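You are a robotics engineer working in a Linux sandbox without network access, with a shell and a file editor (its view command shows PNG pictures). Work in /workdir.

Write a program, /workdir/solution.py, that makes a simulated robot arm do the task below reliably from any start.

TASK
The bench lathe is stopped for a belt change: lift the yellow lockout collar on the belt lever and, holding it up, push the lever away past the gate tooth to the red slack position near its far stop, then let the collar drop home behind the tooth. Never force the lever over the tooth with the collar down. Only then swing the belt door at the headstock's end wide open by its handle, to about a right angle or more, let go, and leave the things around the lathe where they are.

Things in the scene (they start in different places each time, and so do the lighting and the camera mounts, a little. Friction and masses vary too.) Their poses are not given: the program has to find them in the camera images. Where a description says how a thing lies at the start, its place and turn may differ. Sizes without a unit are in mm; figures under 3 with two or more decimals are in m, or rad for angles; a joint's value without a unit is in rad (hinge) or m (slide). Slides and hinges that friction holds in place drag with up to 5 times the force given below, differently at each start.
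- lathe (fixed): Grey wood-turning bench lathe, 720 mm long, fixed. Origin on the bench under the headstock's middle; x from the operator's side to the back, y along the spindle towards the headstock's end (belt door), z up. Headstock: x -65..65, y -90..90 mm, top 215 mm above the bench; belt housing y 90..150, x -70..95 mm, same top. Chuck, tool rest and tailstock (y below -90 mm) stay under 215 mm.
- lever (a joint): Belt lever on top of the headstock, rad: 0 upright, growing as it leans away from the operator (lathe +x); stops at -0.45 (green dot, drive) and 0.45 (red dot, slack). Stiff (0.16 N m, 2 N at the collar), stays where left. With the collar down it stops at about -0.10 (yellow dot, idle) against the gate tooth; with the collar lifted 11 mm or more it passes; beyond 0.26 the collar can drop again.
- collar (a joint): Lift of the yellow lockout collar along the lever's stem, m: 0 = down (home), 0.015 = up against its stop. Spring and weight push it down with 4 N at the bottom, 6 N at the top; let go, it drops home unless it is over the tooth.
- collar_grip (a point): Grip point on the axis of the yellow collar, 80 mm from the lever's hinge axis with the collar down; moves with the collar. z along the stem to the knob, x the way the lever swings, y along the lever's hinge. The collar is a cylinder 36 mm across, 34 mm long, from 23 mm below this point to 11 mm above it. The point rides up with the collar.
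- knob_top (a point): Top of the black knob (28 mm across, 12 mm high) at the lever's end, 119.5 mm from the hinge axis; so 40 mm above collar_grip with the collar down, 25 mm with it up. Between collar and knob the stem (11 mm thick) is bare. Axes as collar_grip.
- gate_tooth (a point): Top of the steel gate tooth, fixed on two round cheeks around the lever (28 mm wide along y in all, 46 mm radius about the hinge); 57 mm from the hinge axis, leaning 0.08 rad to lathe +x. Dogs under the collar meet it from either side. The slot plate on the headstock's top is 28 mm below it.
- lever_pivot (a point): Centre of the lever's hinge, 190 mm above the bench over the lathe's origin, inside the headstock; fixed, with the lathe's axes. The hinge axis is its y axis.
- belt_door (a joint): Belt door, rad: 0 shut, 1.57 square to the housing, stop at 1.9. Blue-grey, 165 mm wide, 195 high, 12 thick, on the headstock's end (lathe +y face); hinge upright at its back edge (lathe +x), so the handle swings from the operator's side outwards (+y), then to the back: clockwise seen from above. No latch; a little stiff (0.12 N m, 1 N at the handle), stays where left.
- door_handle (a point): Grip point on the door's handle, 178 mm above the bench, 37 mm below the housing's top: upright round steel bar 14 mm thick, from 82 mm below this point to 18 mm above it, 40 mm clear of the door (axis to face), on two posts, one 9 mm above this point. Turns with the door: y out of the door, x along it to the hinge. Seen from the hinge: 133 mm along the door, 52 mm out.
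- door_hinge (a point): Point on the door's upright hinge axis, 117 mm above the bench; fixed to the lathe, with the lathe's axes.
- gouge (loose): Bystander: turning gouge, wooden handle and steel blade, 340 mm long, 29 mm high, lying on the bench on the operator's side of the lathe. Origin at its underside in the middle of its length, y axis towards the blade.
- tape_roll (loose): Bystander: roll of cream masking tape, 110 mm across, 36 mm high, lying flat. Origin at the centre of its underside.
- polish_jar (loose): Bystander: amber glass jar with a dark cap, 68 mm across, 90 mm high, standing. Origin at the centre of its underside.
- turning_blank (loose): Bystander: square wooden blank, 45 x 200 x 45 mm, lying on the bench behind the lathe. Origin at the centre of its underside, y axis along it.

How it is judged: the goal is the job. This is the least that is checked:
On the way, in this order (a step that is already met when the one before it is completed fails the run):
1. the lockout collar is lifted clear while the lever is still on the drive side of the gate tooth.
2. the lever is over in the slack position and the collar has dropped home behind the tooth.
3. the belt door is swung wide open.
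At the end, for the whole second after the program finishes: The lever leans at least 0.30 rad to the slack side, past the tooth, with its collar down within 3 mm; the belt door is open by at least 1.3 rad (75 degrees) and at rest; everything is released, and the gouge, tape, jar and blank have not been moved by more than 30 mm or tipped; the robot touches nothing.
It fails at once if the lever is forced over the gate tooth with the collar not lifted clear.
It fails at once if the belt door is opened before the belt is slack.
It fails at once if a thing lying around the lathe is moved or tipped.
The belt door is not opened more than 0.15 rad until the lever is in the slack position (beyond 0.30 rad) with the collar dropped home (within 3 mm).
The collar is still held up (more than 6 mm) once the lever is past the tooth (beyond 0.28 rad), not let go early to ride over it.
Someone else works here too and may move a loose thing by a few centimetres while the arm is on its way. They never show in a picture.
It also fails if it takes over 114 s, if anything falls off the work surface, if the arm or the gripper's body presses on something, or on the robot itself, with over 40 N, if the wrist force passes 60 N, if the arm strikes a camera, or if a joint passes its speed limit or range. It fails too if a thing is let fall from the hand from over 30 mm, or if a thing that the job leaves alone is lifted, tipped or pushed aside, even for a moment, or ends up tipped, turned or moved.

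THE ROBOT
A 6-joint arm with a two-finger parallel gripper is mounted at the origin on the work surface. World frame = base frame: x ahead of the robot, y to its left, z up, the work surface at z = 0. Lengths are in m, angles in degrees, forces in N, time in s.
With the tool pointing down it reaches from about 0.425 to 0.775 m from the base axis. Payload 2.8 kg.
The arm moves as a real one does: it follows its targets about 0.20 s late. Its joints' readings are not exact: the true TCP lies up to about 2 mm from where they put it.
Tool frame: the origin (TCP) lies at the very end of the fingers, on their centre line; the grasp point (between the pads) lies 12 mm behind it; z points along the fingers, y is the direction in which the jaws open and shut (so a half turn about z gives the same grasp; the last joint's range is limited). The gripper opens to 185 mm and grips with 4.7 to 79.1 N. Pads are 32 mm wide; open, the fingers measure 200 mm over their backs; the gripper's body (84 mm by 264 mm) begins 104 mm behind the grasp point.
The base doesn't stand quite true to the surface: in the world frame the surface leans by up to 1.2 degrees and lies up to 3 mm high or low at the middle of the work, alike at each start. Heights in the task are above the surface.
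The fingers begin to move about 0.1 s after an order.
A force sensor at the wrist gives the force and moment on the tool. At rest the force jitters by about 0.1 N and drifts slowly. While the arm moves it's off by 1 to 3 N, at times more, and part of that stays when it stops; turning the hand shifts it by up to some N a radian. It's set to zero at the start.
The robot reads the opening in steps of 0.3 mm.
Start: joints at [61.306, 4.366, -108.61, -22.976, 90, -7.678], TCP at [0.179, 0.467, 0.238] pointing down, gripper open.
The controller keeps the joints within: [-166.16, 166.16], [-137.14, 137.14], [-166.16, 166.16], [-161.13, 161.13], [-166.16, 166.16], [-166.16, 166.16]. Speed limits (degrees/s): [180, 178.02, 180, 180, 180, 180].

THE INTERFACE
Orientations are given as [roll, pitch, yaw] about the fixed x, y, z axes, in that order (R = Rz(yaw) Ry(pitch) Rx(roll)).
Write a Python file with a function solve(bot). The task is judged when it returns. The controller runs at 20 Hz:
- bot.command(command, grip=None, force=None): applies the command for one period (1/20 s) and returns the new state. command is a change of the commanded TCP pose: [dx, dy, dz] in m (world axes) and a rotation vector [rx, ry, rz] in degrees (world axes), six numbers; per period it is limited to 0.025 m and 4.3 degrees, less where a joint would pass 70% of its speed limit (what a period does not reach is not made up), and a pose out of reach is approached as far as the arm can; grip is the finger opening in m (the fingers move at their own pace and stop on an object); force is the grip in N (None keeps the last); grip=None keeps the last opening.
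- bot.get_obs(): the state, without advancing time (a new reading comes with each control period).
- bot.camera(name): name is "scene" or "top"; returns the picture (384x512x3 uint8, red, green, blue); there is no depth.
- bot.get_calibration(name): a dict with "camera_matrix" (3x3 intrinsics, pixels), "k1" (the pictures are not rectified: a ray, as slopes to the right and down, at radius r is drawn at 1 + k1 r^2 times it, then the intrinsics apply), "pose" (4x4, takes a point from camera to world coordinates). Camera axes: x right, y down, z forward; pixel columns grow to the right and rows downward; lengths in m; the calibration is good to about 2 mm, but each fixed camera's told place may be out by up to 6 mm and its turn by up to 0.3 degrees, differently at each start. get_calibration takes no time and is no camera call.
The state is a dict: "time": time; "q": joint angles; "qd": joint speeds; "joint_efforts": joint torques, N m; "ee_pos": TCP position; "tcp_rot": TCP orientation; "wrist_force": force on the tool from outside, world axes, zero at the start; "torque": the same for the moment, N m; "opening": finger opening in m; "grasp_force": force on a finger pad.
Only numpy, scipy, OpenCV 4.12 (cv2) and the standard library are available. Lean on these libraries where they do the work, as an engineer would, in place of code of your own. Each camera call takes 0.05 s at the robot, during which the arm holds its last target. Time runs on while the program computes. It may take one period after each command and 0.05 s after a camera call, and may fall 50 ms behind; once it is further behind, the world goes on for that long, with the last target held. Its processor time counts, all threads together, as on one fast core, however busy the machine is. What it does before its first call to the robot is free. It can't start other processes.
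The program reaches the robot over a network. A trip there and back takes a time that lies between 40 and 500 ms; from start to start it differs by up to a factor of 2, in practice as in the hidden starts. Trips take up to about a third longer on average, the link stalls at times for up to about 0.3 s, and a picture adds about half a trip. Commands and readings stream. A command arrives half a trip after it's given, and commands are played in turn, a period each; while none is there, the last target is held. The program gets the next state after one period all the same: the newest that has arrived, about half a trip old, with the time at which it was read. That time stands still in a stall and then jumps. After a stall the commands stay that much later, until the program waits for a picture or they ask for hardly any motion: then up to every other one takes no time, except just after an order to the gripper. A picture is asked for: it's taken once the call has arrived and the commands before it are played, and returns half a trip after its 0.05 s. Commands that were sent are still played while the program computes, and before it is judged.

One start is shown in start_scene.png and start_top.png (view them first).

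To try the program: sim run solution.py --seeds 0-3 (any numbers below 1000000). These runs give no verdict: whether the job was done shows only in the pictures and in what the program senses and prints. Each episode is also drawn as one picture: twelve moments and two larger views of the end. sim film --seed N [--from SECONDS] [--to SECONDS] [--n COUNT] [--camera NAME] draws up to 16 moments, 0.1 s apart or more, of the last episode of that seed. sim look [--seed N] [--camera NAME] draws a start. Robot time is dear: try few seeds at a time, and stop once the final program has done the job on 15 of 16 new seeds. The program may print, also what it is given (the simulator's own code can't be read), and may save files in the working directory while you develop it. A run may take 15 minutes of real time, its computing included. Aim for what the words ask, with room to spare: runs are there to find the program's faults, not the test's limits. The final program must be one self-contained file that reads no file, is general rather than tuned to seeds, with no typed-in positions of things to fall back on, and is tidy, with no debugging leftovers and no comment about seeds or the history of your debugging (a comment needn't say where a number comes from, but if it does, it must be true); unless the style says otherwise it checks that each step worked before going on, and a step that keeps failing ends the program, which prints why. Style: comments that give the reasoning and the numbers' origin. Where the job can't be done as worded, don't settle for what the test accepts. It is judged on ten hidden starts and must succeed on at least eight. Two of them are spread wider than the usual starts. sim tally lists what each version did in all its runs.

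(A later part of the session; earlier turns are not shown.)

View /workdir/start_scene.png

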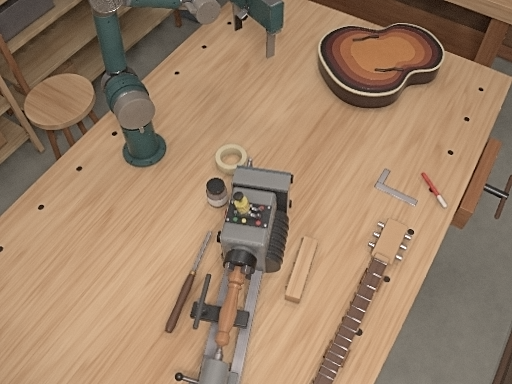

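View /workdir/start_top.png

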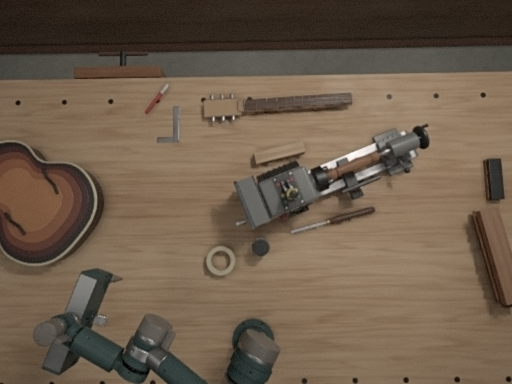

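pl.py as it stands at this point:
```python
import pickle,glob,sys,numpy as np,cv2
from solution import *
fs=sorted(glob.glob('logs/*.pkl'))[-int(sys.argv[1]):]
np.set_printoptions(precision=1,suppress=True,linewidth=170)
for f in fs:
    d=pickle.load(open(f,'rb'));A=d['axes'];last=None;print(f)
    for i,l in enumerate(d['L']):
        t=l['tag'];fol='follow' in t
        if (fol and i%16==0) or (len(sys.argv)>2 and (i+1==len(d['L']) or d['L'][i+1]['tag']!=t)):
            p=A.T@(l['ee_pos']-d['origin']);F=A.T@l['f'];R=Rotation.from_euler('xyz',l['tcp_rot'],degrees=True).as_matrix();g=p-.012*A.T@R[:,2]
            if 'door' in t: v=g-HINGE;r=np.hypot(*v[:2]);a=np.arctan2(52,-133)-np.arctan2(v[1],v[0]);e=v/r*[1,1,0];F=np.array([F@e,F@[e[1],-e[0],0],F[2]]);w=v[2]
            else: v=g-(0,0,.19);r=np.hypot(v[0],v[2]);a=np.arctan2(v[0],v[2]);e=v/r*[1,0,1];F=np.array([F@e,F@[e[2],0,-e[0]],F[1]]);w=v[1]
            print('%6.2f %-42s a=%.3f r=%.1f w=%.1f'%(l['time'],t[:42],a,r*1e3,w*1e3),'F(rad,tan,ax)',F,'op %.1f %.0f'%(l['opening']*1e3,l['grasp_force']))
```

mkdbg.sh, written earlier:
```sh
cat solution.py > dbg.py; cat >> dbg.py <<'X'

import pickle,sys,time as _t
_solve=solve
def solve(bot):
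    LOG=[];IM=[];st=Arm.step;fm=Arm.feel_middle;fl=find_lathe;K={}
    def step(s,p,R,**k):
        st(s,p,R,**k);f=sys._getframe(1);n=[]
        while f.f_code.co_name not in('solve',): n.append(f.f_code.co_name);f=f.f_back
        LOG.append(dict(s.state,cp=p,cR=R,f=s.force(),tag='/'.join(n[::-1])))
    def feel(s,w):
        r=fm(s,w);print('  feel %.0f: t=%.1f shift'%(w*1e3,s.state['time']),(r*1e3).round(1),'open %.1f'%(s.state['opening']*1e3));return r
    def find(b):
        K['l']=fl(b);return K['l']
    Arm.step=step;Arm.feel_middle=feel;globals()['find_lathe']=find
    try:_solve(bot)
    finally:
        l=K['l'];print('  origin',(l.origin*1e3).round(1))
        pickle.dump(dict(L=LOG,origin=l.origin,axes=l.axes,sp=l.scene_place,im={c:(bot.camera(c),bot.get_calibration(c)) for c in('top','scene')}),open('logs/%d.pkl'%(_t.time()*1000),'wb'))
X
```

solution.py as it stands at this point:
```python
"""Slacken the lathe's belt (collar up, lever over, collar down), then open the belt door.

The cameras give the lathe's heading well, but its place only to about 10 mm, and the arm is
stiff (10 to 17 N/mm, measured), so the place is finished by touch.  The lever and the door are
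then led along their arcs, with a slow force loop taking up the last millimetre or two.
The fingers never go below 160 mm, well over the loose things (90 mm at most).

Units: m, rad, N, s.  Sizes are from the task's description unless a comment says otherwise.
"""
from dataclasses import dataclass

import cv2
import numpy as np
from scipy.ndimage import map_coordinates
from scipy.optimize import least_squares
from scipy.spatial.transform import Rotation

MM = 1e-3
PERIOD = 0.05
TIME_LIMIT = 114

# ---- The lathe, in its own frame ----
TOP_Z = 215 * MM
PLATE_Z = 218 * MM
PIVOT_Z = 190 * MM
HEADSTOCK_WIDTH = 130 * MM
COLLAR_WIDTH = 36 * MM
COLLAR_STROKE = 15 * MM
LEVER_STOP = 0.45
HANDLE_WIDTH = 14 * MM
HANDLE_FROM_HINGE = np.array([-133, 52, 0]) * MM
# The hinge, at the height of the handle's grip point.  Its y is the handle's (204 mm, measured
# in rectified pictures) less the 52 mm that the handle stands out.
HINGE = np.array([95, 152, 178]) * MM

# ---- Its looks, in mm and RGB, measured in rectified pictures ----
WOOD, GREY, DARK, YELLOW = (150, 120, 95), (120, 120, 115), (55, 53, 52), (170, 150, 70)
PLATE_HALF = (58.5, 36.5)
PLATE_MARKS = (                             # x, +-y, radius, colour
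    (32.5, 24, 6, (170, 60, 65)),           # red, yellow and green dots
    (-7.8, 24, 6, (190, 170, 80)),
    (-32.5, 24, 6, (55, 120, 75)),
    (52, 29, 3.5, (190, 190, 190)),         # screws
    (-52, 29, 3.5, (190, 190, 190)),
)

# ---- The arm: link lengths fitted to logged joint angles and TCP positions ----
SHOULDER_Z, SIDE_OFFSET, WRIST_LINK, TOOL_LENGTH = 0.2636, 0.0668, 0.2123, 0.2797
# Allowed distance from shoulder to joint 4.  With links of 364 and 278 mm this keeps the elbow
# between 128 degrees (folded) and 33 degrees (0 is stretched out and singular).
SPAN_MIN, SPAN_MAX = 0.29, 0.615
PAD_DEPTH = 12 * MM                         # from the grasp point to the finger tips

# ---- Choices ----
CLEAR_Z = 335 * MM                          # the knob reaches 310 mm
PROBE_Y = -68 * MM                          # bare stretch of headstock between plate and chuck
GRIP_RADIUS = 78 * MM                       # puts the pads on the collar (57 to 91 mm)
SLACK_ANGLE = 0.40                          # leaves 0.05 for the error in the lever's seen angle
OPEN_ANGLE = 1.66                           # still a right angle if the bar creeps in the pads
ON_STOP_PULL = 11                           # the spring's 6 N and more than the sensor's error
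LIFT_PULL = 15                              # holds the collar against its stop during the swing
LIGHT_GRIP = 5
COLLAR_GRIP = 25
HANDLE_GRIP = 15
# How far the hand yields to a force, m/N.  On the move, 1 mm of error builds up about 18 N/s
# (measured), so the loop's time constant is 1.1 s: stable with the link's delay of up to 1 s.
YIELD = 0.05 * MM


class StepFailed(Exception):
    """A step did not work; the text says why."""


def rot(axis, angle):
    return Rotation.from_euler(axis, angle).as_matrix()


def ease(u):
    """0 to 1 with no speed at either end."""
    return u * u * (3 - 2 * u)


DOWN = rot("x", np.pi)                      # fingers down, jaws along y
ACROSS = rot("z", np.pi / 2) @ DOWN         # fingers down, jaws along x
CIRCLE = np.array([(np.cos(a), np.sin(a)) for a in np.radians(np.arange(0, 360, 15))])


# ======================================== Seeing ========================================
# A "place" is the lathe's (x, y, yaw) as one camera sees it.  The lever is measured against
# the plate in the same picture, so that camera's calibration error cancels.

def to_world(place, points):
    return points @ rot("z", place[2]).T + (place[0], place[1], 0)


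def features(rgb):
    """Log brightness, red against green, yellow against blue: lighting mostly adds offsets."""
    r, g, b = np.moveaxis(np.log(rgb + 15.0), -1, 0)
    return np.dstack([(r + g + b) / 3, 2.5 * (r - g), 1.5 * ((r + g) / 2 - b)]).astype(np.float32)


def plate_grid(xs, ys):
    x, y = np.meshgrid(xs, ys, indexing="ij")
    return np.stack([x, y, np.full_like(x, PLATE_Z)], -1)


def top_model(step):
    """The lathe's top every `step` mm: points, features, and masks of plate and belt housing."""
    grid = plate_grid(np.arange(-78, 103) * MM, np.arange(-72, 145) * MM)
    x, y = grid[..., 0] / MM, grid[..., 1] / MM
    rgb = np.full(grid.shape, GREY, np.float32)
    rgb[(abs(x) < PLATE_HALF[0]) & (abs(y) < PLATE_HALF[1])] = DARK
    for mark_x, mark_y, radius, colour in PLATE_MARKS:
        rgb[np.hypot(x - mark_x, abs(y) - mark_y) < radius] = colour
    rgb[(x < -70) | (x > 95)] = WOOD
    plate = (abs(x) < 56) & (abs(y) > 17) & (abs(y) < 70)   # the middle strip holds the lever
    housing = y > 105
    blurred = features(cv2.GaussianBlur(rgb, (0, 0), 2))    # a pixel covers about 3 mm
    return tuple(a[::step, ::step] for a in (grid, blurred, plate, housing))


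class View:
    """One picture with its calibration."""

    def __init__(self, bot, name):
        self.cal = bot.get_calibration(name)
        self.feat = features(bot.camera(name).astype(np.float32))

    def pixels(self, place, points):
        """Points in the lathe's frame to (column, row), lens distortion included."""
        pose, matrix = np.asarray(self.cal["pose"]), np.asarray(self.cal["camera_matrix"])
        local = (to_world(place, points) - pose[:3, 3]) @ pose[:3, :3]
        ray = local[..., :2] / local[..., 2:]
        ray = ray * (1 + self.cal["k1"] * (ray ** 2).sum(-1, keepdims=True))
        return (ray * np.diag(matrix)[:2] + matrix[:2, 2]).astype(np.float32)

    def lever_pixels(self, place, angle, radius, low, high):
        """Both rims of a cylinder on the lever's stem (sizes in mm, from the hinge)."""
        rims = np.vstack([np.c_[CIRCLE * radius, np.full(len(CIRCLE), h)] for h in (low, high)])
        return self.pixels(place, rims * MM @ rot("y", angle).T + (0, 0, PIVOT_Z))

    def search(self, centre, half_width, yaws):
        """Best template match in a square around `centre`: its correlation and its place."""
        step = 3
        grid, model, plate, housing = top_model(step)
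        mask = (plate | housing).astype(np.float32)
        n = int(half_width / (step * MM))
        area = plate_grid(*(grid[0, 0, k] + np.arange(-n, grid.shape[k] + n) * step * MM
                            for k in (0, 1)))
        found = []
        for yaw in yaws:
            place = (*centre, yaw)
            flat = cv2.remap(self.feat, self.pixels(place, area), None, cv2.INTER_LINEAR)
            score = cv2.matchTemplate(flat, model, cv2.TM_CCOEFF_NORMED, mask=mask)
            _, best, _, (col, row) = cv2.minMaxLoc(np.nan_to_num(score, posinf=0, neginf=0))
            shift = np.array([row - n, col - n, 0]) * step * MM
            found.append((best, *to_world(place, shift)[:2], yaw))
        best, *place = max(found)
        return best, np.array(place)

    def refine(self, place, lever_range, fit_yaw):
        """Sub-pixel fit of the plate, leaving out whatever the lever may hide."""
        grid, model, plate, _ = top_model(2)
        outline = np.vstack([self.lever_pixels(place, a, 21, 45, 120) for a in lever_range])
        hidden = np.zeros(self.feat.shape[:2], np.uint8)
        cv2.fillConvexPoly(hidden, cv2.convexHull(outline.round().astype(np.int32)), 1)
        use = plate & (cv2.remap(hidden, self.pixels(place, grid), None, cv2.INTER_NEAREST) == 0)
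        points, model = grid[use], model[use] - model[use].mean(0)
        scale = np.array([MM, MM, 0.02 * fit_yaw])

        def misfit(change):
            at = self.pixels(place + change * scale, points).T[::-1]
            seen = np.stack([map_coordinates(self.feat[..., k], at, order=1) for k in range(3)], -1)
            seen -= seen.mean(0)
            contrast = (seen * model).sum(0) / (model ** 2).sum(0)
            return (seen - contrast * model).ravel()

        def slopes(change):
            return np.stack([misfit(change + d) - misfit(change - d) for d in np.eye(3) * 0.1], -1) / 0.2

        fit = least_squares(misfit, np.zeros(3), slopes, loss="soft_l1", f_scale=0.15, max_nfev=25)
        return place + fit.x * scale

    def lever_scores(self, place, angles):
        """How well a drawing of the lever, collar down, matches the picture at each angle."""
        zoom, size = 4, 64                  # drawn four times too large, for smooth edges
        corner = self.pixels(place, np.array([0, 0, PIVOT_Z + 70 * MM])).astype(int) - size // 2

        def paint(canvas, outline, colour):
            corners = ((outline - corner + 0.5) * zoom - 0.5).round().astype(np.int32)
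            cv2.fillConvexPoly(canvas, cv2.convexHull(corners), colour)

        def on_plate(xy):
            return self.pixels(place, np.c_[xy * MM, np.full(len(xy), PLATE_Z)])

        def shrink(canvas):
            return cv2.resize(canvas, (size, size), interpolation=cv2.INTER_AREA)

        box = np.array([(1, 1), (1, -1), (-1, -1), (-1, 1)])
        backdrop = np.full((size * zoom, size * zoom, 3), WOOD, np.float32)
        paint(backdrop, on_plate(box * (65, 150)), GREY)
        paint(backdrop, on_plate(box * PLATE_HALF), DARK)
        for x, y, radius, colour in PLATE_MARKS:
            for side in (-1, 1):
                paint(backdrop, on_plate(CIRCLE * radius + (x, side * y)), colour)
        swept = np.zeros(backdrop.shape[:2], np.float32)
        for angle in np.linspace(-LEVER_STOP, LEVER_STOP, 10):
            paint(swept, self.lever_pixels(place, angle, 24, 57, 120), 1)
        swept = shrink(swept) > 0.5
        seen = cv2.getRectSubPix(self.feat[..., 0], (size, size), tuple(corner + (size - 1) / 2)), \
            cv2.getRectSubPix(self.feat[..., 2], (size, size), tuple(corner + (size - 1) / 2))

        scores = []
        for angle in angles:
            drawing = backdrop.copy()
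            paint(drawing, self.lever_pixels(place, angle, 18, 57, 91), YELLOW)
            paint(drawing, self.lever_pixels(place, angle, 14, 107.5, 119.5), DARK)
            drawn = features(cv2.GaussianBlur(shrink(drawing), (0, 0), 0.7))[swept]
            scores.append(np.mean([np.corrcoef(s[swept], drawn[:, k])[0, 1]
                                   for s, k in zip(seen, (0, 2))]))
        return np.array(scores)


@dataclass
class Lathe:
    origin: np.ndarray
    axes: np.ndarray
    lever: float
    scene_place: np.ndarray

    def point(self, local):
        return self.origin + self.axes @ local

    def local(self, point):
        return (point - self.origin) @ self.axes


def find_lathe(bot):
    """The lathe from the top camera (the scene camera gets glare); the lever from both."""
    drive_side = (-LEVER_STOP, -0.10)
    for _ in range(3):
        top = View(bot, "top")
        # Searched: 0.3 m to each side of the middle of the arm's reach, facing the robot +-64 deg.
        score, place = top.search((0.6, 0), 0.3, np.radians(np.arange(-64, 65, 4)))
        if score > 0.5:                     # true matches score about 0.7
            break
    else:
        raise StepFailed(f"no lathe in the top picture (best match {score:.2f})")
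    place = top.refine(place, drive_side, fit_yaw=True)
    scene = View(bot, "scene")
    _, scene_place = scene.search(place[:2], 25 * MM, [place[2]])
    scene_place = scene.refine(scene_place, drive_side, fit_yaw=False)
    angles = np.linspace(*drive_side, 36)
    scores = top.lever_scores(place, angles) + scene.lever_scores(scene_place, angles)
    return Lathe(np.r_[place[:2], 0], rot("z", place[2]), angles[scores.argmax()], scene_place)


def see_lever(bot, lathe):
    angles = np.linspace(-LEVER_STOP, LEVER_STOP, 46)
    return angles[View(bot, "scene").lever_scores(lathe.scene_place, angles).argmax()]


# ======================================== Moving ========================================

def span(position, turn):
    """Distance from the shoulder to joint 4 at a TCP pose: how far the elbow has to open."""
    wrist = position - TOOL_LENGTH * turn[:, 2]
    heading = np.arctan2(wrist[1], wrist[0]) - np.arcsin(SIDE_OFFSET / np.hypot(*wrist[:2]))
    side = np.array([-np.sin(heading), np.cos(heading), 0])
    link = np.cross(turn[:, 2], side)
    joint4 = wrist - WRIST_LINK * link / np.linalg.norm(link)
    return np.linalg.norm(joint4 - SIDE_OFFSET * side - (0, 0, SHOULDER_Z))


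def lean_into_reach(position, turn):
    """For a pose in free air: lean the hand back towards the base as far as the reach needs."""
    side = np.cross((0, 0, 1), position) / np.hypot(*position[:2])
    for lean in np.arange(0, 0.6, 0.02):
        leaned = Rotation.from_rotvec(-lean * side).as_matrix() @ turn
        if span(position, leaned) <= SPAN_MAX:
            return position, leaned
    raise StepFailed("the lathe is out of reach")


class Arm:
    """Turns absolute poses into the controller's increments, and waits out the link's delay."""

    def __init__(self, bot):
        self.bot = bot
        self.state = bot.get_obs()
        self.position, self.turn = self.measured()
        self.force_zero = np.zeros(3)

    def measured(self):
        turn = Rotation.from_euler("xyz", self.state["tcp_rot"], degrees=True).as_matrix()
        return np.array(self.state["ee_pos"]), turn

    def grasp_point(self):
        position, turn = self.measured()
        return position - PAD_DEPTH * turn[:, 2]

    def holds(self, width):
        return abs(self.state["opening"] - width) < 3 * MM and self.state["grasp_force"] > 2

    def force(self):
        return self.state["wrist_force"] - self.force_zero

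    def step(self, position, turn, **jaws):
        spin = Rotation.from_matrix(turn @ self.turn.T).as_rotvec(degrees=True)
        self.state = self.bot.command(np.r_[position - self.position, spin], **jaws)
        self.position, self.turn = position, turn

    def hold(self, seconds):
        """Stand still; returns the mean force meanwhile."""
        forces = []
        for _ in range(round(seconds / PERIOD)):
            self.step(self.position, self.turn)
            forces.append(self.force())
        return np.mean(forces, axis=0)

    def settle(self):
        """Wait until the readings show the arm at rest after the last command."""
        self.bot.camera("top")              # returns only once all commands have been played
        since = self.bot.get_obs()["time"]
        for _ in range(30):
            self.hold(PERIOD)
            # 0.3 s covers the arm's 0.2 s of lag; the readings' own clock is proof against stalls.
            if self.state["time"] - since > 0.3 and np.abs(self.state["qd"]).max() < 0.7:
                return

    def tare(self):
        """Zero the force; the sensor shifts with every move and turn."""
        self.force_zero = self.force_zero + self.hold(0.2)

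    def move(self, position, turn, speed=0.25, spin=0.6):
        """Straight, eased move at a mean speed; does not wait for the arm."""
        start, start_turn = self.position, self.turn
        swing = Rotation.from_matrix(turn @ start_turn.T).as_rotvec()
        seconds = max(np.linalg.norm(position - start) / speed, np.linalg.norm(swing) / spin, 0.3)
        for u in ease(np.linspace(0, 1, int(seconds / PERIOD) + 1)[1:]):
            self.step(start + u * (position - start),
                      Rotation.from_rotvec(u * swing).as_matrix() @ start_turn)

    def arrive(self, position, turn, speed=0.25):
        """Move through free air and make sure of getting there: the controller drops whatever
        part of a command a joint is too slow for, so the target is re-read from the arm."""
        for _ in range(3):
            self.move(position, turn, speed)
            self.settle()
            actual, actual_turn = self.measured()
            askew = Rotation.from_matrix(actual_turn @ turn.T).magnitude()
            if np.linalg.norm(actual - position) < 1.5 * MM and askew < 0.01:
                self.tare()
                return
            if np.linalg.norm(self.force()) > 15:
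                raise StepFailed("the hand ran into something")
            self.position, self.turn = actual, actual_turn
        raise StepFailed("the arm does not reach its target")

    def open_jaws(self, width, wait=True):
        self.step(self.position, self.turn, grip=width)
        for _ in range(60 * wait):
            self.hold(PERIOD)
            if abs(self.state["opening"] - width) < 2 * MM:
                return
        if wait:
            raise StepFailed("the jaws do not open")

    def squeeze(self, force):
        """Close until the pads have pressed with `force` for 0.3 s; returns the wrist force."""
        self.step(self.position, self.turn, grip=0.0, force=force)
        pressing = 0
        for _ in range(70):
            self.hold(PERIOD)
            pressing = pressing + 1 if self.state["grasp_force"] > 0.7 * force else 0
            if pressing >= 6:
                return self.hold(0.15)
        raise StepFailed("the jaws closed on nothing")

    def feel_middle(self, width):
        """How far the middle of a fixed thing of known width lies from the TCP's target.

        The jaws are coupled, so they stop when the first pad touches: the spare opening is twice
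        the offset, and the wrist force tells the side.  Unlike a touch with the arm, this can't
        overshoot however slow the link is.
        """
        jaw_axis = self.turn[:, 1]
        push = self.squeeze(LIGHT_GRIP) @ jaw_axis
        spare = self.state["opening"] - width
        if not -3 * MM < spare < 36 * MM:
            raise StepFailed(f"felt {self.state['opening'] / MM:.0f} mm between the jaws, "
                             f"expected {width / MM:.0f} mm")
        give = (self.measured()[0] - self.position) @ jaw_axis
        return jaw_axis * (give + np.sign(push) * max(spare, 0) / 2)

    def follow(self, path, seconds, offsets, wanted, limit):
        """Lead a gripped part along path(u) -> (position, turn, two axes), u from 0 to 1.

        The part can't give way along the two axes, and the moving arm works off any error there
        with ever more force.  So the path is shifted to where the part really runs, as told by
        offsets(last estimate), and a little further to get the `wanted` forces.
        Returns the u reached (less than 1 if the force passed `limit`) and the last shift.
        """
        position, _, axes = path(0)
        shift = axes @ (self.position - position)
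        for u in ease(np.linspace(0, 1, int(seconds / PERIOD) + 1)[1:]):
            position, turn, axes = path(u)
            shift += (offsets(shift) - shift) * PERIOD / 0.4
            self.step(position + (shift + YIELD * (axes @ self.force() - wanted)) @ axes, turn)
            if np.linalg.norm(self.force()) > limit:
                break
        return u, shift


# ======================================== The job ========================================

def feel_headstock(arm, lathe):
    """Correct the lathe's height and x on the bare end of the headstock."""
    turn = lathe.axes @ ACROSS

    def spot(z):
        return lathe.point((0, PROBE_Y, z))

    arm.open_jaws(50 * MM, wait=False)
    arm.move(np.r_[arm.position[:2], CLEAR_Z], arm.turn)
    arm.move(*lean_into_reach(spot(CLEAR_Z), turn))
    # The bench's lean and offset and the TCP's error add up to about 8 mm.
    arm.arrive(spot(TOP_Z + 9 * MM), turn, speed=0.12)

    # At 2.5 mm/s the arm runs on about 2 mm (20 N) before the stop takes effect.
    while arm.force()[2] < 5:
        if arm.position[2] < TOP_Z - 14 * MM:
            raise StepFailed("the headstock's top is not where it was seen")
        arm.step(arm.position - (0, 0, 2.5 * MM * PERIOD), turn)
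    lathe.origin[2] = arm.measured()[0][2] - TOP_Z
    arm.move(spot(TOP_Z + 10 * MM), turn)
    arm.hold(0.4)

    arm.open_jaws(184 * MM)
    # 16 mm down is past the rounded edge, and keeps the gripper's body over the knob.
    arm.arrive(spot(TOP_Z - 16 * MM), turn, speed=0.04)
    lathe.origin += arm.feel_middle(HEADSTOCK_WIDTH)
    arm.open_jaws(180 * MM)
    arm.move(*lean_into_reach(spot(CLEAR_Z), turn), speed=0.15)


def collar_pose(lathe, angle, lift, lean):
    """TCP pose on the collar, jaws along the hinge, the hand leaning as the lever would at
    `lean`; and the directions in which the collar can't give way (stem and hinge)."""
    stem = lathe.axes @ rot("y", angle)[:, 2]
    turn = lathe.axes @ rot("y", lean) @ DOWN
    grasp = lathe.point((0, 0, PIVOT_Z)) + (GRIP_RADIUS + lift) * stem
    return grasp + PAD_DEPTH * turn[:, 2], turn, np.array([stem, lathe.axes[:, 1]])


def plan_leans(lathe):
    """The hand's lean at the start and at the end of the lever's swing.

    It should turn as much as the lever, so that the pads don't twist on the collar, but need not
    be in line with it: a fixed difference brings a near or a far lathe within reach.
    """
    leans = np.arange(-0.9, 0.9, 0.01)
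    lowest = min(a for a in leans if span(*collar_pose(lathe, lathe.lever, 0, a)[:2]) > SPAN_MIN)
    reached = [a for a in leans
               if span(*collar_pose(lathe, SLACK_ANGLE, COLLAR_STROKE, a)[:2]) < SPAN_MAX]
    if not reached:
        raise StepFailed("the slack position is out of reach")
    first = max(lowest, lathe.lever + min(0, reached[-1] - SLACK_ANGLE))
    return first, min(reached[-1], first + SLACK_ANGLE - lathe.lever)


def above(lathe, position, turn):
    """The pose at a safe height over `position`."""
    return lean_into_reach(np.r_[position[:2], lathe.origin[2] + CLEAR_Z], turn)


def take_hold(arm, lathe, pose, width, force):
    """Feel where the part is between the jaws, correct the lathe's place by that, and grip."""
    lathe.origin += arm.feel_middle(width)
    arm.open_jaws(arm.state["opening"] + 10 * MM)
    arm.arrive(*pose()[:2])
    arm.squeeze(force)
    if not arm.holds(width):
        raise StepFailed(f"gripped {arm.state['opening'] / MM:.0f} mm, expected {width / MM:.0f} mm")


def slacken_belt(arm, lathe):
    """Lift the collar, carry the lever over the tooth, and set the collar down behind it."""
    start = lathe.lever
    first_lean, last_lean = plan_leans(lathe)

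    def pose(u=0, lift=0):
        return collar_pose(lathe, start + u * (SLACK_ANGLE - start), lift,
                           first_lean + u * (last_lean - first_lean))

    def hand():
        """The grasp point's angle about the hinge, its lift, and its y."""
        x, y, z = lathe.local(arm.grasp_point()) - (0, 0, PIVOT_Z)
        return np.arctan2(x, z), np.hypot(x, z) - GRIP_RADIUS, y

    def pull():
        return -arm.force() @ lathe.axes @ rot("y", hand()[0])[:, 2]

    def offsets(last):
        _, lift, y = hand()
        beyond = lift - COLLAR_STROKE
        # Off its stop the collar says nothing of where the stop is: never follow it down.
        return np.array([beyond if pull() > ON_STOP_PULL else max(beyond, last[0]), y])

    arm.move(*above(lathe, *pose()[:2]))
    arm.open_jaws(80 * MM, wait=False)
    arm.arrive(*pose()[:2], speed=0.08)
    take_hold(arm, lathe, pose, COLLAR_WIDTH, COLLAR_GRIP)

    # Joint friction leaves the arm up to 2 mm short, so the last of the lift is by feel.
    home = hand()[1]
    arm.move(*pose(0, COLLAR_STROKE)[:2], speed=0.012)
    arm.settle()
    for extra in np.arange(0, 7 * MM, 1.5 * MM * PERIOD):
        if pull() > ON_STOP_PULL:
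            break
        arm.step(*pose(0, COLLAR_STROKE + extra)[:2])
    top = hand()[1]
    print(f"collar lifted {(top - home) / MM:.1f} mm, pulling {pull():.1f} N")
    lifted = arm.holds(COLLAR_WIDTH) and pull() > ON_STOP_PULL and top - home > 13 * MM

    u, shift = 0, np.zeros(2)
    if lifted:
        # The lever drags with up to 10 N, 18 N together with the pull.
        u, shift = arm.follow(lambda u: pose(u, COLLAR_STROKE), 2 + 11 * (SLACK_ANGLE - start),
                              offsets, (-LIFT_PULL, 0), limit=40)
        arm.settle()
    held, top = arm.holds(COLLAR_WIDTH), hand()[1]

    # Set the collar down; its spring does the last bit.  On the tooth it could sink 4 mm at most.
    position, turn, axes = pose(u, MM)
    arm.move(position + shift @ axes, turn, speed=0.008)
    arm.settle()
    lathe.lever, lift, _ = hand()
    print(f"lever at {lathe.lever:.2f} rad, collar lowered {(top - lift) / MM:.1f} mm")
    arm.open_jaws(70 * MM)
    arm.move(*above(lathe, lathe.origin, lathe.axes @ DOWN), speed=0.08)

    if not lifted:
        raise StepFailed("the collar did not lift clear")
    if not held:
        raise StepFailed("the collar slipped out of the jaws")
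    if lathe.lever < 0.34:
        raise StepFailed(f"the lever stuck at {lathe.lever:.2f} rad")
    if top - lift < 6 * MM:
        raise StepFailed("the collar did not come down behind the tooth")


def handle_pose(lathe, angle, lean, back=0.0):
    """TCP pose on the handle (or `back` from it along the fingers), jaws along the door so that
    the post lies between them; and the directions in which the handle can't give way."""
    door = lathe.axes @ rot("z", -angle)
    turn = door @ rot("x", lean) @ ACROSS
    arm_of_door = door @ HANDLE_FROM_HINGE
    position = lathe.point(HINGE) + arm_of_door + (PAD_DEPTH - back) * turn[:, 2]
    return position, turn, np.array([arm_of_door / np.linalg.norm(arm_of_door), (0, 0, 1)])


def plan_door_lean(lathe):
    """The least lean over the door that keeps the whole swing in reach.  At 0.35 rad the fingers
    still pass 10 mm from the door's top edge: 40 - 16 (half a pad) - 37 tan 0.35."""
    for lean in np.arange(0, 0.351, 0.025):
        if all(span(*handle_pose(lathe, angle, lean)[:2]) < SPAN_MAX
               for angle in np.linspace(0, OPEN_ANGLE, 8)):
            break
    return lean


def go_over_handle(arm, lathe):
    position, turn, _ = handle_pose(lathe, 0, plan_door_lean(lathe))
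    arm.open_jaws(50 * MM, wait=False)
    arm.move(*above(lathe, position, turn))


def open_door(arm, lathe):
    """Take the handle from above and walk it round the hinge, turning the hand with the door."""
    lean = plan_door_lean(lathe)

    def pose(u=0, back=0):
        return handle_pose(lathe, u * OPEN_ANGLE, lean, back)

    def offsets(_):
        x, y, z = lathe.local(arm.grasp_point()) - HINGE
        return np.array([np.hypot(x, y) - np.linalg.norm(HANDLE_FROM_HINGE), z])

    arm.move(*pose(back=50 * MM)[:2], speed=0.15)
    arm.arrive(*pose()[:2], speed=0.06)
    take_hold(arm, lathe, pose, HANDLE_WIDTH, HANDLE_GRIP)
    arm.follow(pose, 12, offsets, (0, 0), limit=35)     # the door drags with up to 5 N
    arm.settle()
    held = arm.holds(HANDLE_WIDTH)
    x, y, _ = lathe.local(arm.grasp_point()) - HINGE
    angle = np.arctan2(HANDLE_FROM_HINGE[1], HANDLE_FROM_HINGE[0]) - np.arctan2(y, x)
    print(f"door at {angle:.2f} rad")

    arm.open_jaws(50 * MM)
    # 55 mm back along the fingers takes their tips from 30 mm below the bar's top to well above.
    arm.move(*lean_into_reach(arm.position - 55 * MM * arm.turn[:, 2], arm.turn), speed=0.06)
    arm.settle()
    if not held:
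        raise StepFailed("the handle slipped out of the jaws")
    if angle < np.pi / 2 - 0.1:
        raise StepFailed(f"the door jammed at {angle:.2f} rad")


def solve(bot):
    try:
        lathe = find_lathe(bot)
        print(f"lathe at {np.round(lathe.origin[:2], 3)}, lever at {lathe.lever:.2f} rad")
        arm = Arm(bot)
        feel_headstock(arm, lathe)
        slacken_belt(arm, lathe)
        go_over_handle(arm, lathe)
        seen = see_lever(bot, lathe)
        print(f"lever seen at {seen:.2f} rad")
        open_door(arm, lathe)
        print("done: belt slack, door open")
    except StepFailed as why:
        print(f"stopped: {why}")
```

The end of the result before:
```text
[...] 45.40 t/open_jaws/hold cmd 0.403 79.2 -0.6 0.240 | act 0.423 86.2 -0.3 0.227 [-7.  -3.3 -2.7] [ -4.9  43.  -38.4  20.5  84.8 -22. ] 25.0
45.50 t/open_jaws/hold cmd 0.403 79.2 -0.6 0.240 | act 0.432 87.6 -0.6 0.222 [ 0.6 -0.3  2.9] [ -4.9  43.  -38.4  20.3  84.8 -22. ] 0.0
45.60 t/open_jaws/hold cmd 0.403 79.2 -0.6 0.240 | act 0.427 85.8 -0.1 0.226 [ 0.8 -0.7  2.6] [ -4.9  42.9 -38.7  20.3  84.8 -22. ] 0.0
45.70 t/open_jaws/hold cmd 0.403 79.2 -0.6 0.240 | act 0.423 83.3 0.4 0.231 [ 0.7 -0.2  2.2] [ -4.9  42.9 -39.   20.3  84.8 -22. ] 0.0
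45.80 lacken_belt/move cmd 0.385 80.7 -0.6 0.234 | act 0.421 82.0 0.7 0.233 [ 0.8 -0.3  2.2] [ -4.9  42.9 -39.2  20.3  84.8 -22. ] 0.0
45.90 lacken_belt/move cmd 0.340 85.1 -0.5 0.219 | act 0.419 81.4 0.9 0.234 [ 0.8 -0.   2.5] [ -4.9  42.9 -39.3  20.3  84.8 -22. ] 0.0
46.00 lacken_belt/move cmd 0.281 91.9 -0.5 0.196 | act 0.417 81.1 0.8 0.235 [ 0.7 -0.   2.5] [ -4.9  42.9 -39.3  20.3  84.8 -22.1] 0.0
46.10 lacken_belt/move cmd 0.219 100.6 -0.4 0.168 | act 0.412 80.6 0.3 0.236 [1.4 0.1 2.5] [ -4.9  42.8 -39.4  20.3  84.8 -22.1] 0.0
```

```bash
cd /workdir; python3 - <<'E'
s=open('solution.py').read()
def rep(a,b):
    global s
    assert s.count(a)==1,a
    s=s.replace(a,b)
def between(a,b,new):
    global s
    i=s.index(a);j=s.index(b,i) if b else len(s);s=s[:i]+new+s[j:]
rep("TIME_LIMIT = 114\n","")
rep('''    lever: float
    scene_place: np.ndarray
''','''    scene_place: np.ndarray
    lever: float
    door: float = 0.0
''')
rep('''class Lathe:
''','''class Lathe:
    """What is known of the lathe: its frame, its place in the scene picture, its joint angles."""
''')
rep("angles[scores.argmax()], scene_place)","scene_place, angles[scores.argmax()])")
rep('''        seen = cv2.getRectSubPix(self.feat[..., 0], (size, size), tuple(corner + (size - 1) / 2)), \\
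            cv2.getRectSubPix(self.feat[..., 2], (size, size), tuple(corner + (size - 1) / 2))
''','''        seen = cv2.getRectSubPix(self.feat, (size, size), tuple(corner + (size - 1) / 2))[swept]
''')
rep('''            scores.append(np.mean([np.corrcoef(s[swept], drawn[:, k])[0, 1]
                                   for s, k in zip(seen, (0, 2))]))
''','''            # Brightness finds the knob, yellowness the collar.
            scores.append(np.mean([np.corrcoef(seen[:, k], drawn[:, k])[0, 1] for k in (0, 2)]))
''')
rep('''def see_lever(bot, lathe):
''','''def see_lever(bot, lathe):
    """The lever's angle from the scene camera alone (the arm hides it from the top one)."""
''')
rep('''        for _ in range(60 * wait):
            self.hold(PERIOD)
            if abs(self.state["opening"] - width) < 2 * MM:
                return
        if wait:
            raise StepFailed("the jaws do not open")
''','''        if not wait:
            return
        for _ in range(60):
            self.hold(PERIOD)
            if abs(self.state["opening"] - width) < 2 * MM:
                return
        raise StepFailed("the jaws do not open")
''')
rep('''    def open_jaws(self''','''    def creep(self, velocity, distance, done):
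        """Move slowly until done(); False if that has not happened within `distance`."""
        for _ in range(int(distance / np.linalg.norm(velocity) / PERIOD)):
            if done():
                return True
            self.step(self.position + velocity * PERIOD, self.turn)
        return False

    def open_jaws(self''')
rep("Returns the u reached (less than 1 if the force passed `limit`) and the last shift.","A force above `limit` ends the move early.")
rep('''                break
        return u, shift
''','''                break
        self.settle()
''')
rep('''    turn = lathe.axes @ ACROSS

''','''    turn = lathe.axes @ ACROSS
    # Joint 6 is about the arm's heading less the hand's yaw, and ends at 166 degrees.  The heading
    # is up to 15 degrees right of the bearing of the lathe; the half turn gives the same grasp.
    bearing, yaw = np.arctan2(*lathe.origin[1::-1]), np.arctan2(turn[1, 0], turn[0, 0])
    if yaw - bearing > np.radians(143):
        turn = turn @ rot("z", np.pi)

''')
between("    while arm.force()[2] < 5:","    lathe.origin[2] =",'''    if not arm.creep(np.array([0, 0, -2.5 * MM]), 23 * MM, lambda: arm.force()[2] > 5):
        raise StepFailed("the headstock's top is not where it was seen")
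''')
between("    # Joint friction leaves the arm","def handle_pose",'''    # Joint friction leaves the arm up to 2 mm short, so the last of the lift is by feel.
    home = hand()[1]
    position, turn, (stem, _) = pose(0, COLLAR_STROKE)
    arm.move(position, turn, speed=0.012)
    arm.settle()
    on_stop = arm.creep(1.5 * MM * stem, 9 * MM, lambda: pull() > ON_STOP_PULL)
    lift = hand()[1] - home
    print(f"collar lifted {lift / MM:.1f} mm")
    if not (on_stop and lift > 13 * MM and arm.holds(COLLAR_WIDTH)):    # 11 mm clears the tooth
        raise StepFailed("the collar did not lift clear")

    # The lever drags with up to 10 N, and the pull comes on top of that.
    arm.follow(lambda u: pose(u, COLLAR_STROKE), 2 + 11 * (SLACK_ANGLE - start),
               offsets, (-LIFT_PULL, 0), limit=42)
    lathe.lever, top, _ = hand()
    if not arm.holds(COLLAR_WIDTH):
        raise StepFailed("the collar slipped out of the jaws")
    if lathe.lever < 0.34:
        raise StepFailed(f"the lever stuck at {lathe.lever:.2f} rad")

    # On the tooth the collar could sink 4 mm at most, so 9 mm shows that it is behind it.  The
    # arm runs on by about 3 mm, and the spring does the rest when the jaws open.
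    stem = lathe.axes @ rot("y", lathe.lever)[:, 2]
    arm.creep(-5 * MM * stem, 27 * MM, lambda: top - hand()[1] > 9 * MM or pull() < -8)
    arm.settle()
    lathe.lever, lift, _ = hand()
    print(f"lever at {lathe.lever:.2f} rad, collar lowered {(top - lift) / MM:.1f} mm")
    if top - lift < 8 * MM:
        raise StepFailed("the collar did not come down behind the tooth")
    arm.open_jaws(70 * MM)
    arm.move(*above(lathe, lathe.origin, lathe.axes @ DOWN), speed=0.08)

    # Check from over the handle, where the hand is out of the camera's way.  The picture is good
    # to about 0.05 rad, enough to tell which side of the tooth (-0.10 to 0.26) the lever is on.
    arm.open_jaws(50 * MM, wait=False)
    arm.move(*above(lathe, *handle_pose(lathe, 0, plan_door_lean(lathe))[:2]))
    arm.settle()
    seen = see_lever(arm.bot, lathe)
    print(f"lever seen at {seen:.2f} rad")
    if seen < 0.26:
        lathe.lever = seen
        raise StepFailed("the lever is not in the slack position")


''')
between("def go_over_handle",None,'''def open_door(arm, lathe):
    """Take the handle from above and walk it round the hinge, turning the hand with the door."""
    start, lean = lathe.door, plan_door_lean(lathe)

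    def pose(u=0, back=0):
        return handle_pose(lathe, start + u * (OPEN_ANGLE - start), lean, back)

    def note_angle():
        """While the handle is in the jaws, the hand tells how far the door is open."""
        if arm.holds(HANDLE_WIDTH):
            x, y, _ = lathe.local(arm.grasp_point()) - HINGE
            lathe.door = np.arctan2(*HANDLE_FROM_HINGE[1::-1]) - np.arctan2(y, x)

    def offsets(_):
        note_angle()
        x, y, z = lathe.local(arm.grasp_point()) - HINGE
        return np.array([np.hypot(x, y) - np.linalg.norm(HANDLE_FROM_HINGE), z])

    arm.move(*lean_into_reach(*pose(back=50 * MM)[:2]), speed=0.15)
    arm.arrive(*pose()[:2], speed=0.06)
    take_hold(arm, lathe, pose, HANDLE_WIDTH, HANDLE_GRIP)
    # The door drags with up to 5 N.
    arm.follow(pose, 2 + 6 * abs(OPEN_ANGLE - start), offsets, (0, 0), limit=42)
    note_angle()
    print(f"door at {lathe.door:.2f} rad")
    if lathe.door < np.pi / 2:
        raise StepFailed("the door stuck" if arm.holds(HANDLE_WIDTH) else "the handle slipped out")

    arm.open_jaws(50 * MM)
    # 55 mm back along the fingers takes their tips from 30 mm below the bar's top to well above.
    arm.move(*lean_into_reach(arm.position - 55 * MM * arm.turn[:, 2], arm.turn), speed=0.06)
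    arm.settle()


def attempt(step, arm, lathe, release):
    """Run a step; if it fails, open the jaws to `release`, rise clear, and try once more."""
    for last_try in (False, True):
        try:
            return step(arm, lathe)
        except StepFailed as why:
            print(f"{step.__name__}: {why}")
            arm.open_jaws(release)
            arm.move(*above(lathe, arm.position, arm.turn), speed=0.08)
            if last_try:
                raise StepFailed(f"{step.__name__} failed twice ({why})") from why


def solve(bot):
    try:
        lathe = find_lathe(bot)
        print(f"lathe at {np.round(lathe.origin[:2], 3)}, lever at {lathe.lever:.2f} rad")
        arm = Arm(bot)
        attempt(feel_headstock, arm, lathe, release=184 * MM)
        attempt(slacken_belt, arm, lathe, release=70 * MM)
        attempt(open_door, arm, lathe, release=50 * MM)
        print("done: belt slack, door open")
    except StepFailed as why:
        print(f"stopped: {why}")
''')
open('solution.py','w').write(s)
E
sh mkdbg.sh; sim run dbg.py --seeds 8,19,0,14 || sim run dbg.py --seeds 8-9; python3 pl.py 4 | awk 'NR%2==1'
```

```text
seed 8: ran (80.65 s, 1.1 s of it while the program computed)
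  peaks (forces smoothed over 0.04 s; joint_speed as a share of its limit): {'wrist_N': 29.14, 'joint_speed': 0.41}
  printed:
    lathe at [ 0.449 -0.165], lever at -0.43 rad
      feel 130: t=18.8 shift [ 2.8 -0.6  0. ] open 134.8
      feel 36: t=26.7 shift [ 0.2  0.8 -0. ] open 36.2
    collar lifted 15.2 mm
    lever at 0.39 rad, collar lowered 12.2 mm
    lever seen at 0.41 rad
      feel 14: t=59.2 shift [-3.2  0.7 -0. ] open 19.7
    door at 1.65 rad
    done: belt slack, door open
      origin [ 449.2 -163.8   -4.3]
seed 19: ran (79.17 s, 1.05 s of it while the program computed)
  peaks (forces smoothed over 0.04 s; joint_speed as a share of its limit): {'wrist_N': 32.45, 'joint_speed': 0.34}
  printed:
    lathe at [ 0.614 -0.066], lever at -0.45 rad
      feel 130: t=17.9 shift [-2.4  0.2 -0. ] open 134.5
      feel 36: t=25.5 shift [-0.7 -9.1  0. ] open 50.9
    collar lifted 15.2 mm
    lever at 0.42 rad, collar lowered 11.7 mm
    lever seen at 0.45 rad
      feel 14: t=57.9 shift [-0.5  0.  -0. ] open 13.7
    door at 1.65 rad
    done: belt slack, door open
      origin [610.  -74.5  -3. ]
seed 0: ran (81.07 s, 1.1 s of it while the program computed)
  peaks (forces smoothed over 0.04 s; joint_speed as a share of its limit): {'wrist_N': 24.46, 'joint_speed': 0.39}
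  printed:
    lathe at [ 0.555 -0.197], lever at -0.44 rad
      feel 130: t=19.0 shift [0.4 0.1 0. ] open 130.1
      feel 36: t=26.7 shift [ 0.4 -1.5  0. ] open 37.8
    collar lifted 15.1 mm
    lever at 0.42 rad, collar lowered 11.5 mm
    lever seen at 0.45 rad
      feel 14: t=59.9 shift [0.6 0.2 0. ] open 14.0
    door at 1.66 rad
    done: belt slack, door open
      origin [ 556.3 -198.6   -4.9]
seed 14: ran (80.43 s, 1.04 s of it while the program computed)
  peaks (forces smoothed over 0.04 s; joint_speed as a share of its limit): {'wrist_N': 23.77, 'joint_speed': 0.35}
  printed:
    lathe at [ 0.619 -0.041], lever at -0.20 rad
      feel 130: t=18.0 shift [-0.2 -0.  -0. ] open 130.4
      feel 36: t=25.7 shift [ 1.5 -8.5  0. ] open 50.2
    collar lifted 15.2 mm
    lever at 0.42 rad, collar lowered 11.9 mm
    lever seen at 0.43 rad
      feel 14: t=58.6 shift [-4.2 -0.7 -0. ] open 22.2
    door at 1.66 rad
    done: belt slack, door open
      origin [616.4 -50.   -2.5]
seed 0 drawn, picture: /workdir/pics/film_33_0.png
seed 8 drawn, picture: /workdir/pics/film_33_8.png
seed 14 drawn, picture: /workdir/pics/film_33_14.png
seed 19 drawn, picture: /workdir/pics/film_33_19.png
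4 run
logs/1799224143818.pkl
 35.87 attempt/slacken_belt/follow                a=-0.157 r=92.8 w=-0.6 F(rad,tan,ax) [-12.4  -3.1   3.6] op 35.6 25
 37.47 attempt/slacken_belt/follow                a=-0.052 r=93.2 w=-0.3 F(rad,tan,ax) [-19.2  -4.2   0.7] op 35.6 25
 39.08 attempt/slacken_belt/follow                a=0.101 r=93.6 w=-0.2 F(rad,tan,ax) [-21.5  -3.7   0.2] op 35.6 25
 40.68 attempt/slacken_belt/follow                a=0.264 r=94.1 w=0.1 F(rad,tan,ax) [-21.9  -3.7   0.8] op 35.6 25
 42.29 attempt/slacken_belt/follow                a=0.393 r=94.4 w=0.2 F(rad,tan,ax) [-23.   -3.1   0.9] op 35.6 25
 62.30 attempt/open_door/follow                   a=0.001 r=142.9 w=0.3 F(rad,tan,ax) [ 0.7 -0.   0.2] op 13.7 15
 63.93 attempt/open_door/follow                   a=0.060 r=143.0 w=0.5 F(rad,tan,ax) [ 6.2 -4.1  0.2] op 13.7 15
 65.52 attempt/open_door/follow                   a=0.266 r=143.4 w=0.9 F(rad,tan,ax) [ 1.8 -5.1 -2.7] op 13.7 15
 67.12 attempt/open_door/follow                   a=0.547 r=143.8 w=1.4 F(rad,tan,ax) [ 1.6 -5.4 -1.6] op 13.7 15
 68.72 attempt/open_door/follow                   a=0.875 r=144.3 w=1.8 F(rad,tan,ax) [ 0.9 -5.1 -0.8] op 13.7 15
 70.30 attempt/open_door/follow                   a=1.190 r=144.6 w=2.0 F(rad,tan,ax) [-2.7 -5.  -2.5] op 13.7 15
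 71.91 attempt/open_door/follow                   a=1.458 r=144.9 w=2.0 F(rad,tan,ax) [-8.3 -4.7 -1.5] op 13.7 15
 73.53 attempt/open_door/follow                   a=1.625 r=144.9 w=1.9 F(rad,tan,ax) [-9.4 -4.3 -1.5] op 13.7 15
 34.82 attempt/slacken_belt/follow                a=-0.454 r=93.8 w=-0.3 F(rad,tan,ax) [-17.9   7.  -10. ] op 35.6 25
 36.42 attempt/slacken_belt/follow                a=-0.395 r=93.7 w=-0.4 F(rad,tan,ax) [-16.4  -9.3  -3.1] op 35.6 25
 38.02 attempt/slacken_belt/follow                a=-0.257 r=93.6 w=-0.5 F(rad,tan,ax) [-17.  -10.4  -2.6] op 35.6 25
 39.62 attempt/slacken_belt/follow                a=-0.091 r=93.4 w=-0.6 F(rad,tan,ax) [-17.6  -9.1  -2.3] op 35.6 25
 41.23 attempt/slacken_belt/follow                a=0.088 r=93.2 w=-0.7 F(rad,tan,ax) [-19.2  -8.9  -1.7] op 35.6 25
 42.83 attempt/slacken_belt/follow                a=0.246 r=93.1 w=-0.7 F(rad,tan,ax) [-20.6  -7.8  -1.1] op 35.6 25
 44.42 attempt/slacken_belt/follow                a=0.352 r=93.0 w=-0.8 F(rad,tan,ax) [-22.2  -7.7  -0.6] op 35.6 25
 63.16 attempt/open_door/follow                   a=0.002 r=142.9 w=0.2 F(rad,tan,ax) [-2.5  0.5 -3.2] op 13.7 15
 64.77 attempt/open_door/follow                   a=0.066 r=142.8 w=0.3 F(rad,tan,ax) [ 4.2 -1.5  1.3] op 13.7 15
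 66.36 attempt/open_door/follow                   a=0.251 r=142.6 w=0.7 F(rad,tan,ax) [ 7.9 -1.2  6.5] op 13.7 15
 67.97 attempt/open_door/follow                   a=0.533 r=142.4 w=1.3 F(rad,tan,ax) [-6.4  0.  -3.9] op 13.7 15
 69.58 attempt/open_door/follow                   a=0.860 r=142.3 w=1.7 F(rad,tan,ax) [-3.1  2.2 -0.2] op 13.7 15
 71.17 attempt/open_door/follow                   a=1.183 r=142.2 w=2.0 F(rad,tan,ax) [-4.5  4.2 -2.7] op 13.7 15
 72.78 attempt/open_door/follow                   a=1.453 r=142.3 w=2.1 F(rad,tan,ax) [-4.5  6.  -4.5] op 13.7 15
 74.38 attempt/open_door/follow                   a=1.622 r=142.4 w=2.0 F(rad,tan,ax) [-9.9  6.2 -4.1] op 13.7 15
 34.27 attempt/slacken_belt/follow                a=-0.423 r=92.0 w=0.1 F(rad,tan,ax) [-15.1   5.8 -16.5] op 35.9 25
 35.88 attempt/slacken_belt/follow                a=-0.391 r=91.6 w=-0.2 F(rad,tan,ax) [-6.2 -2.6 -6.1] op 35.6 25
 37.48 attempt/slacken_belt/follow                a=-0.274 r=91.6 w=-0.1 F(rad,tan,ax) [-5.7 -2.5 -5.5] op 35.6 25
 39.09 attempt/slacken_belt/follow                a=-0.108 r=91.8 w=-0.1 F(rad,tan,ax) [-4.9 -2.5 -4.7] op 35.6 25
 40.68 attempt/slacken_belt/follow                a=0.062 r=92.2 w=0.1 F(rad,tan,ax) [-4.2 -2.6 -4.2] op 35.6 25
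 42.27 attempt/slacken_belt/follow                a=0.231 r=92.8 w=0.2 F(rad,tan,ax) [-4.7 -2.9 -3.8] op 35.6 25
 43.89 attempt/slacken_belt/follow                a=0.360 r=93.0 w=0.4 F(rad,tan,ax) [-6.3 -3.1 -3.5] op 35.6 25
 63.03 attempt/open_door/follow                   a=0.001 r=142.9 w=0.3 F(rad,tan,ax) [1.2 0.9 0.5] op 13.7 15
 64.64 attempt/open_door/follow                   a=0.093 r=143.0 w=0.5 F(rad,tan,ax) [ 2.8 -2.2 -1. ] op 13.7 15
 66.24 attempt/open_door/follow                   a=0.313 r=143.3 w=0.8 F(rad,tan,ax) [ 2.5 -2.3 -2.2] op 13.7 15
 67.84 attempt/open_door/follow                   a=0.611 r=143.6 w=1.2 F(rad,tan,ax) [ 2.5 -2.8 -2.6] op 13.7 15
 69.43 attempt/open_door/follow                   a=0.940 r=143.8 w=1.2 F(rad,tan,ax) [ 2.5 -4.1 -4.6] op 13.7 15
 71.03 attempt/open_door/follow                   a=1.251 r=144.0 w=1.1 F(rad,tan,ax) [-5.4 -4.6 -3.8] op 13.7 15
 72.64 attempt/open_door/follow                   a=1.501 r=144.0 w=0.8 F(rad,tan,ax) [-5.8 -5.5 -3.1] op 13.7 15
 74.23 attempt/open_door/follow                   a=1.640 r=144.0 w=0.6 F(rad,tan,ax) [-6.5 -6.2 -2.3] op 13.7 15
 32.24 attempt/slacken_belt/follow                a=-0.455 r=92.9 w=-0.3 F(rad,tan,ax) [-11.3   2.7  -2.7] op 35.6 25
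 33.85 attempt/slacken_belt/follow                a=-0.390 r=92.9 w=-0.4 F(rad,tan,ax) [-17.4  -5.5   0. ] op 35.6 25
 35.44 attempt/slacken_belt/follow                a=-0.268 r=93.0 w=-0.4 F(rad,tan,ax) [-30.4  -6.5  -2.1] op 35.6 25
 37.05 attempt/slacken_belt/follow                a=-0.094 r=92.8 w=-0.4 F(rad,tan,ax) [-23.7  -7.7  -1.8] op 35.6 25
 38.63 attempt/slacken_belt/follow                a=0.081 r=92.7 w=-0.3 F(rad,tan,ax) [-23.9  -7.8  -1.7] op 35.6 25
 40.25 attempt/slacken_belt/follow                a=0.243 r=92.6 w=-0.3 F(rad,tan,ax) [-24.9  -6.7  -1.6] op 35.6 25
 41.85 attempt/slacken_belt/follow                a=0.359 r=92.6 w=-0.2 F(rad,tan,ax) [-26.4  -6.7  -1.8] op 35.6 25
 61.43 attempt/open_door/follow                   a=-0.002 r=142.9 w=-0.3 F(rad,tan,ax) [-5.4  2.9 -7.8] op 13.7 15
 63.03 attempt/open_door/follow                   a=0.068 r=142.8 w=-0.1 F(rad,tan,ax) [ 3.9 -2.5 -4.5] op 13.7 15
 64.62 attempt/open_door/follow                   a=0.268 r=142.8 w=0.2 F(rad,tan,ax) [ 1.1 -2.5 -3.2] op 13.7 15
 66.22 attempt/open_door/follow                   a=0.557 r=142.7 w=0.6 F(rad,tan,ax) [-1.2 -2.4 -1.9] op 13.7 15
 67.83 attempt/open_door/follow                   a=0.887 r=142.6 w=0.8 F(rad,tan,ax) [-2.4 -2.5 -2.3] op 13.7 15
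 69.43 attempt/open_door/follow                   a=1.204 r=142.6 w=0.8 F(rad,tan,ax) [-11.2  -1.9  -2.6] op 13.7 15
 71.03 attempt/open_door/follow                   a=1.465 r=142.4 w=0.6 F(rad,tan,ax) [-12.   -1.3  -1.6] op 13.7 15
 72.62 attempt/open_door/follow                   a=1.618 r=142.4 w=0.4 F(rad,tan,ax) [-12.5  -0.9  -1.7] op 13.7 15
```

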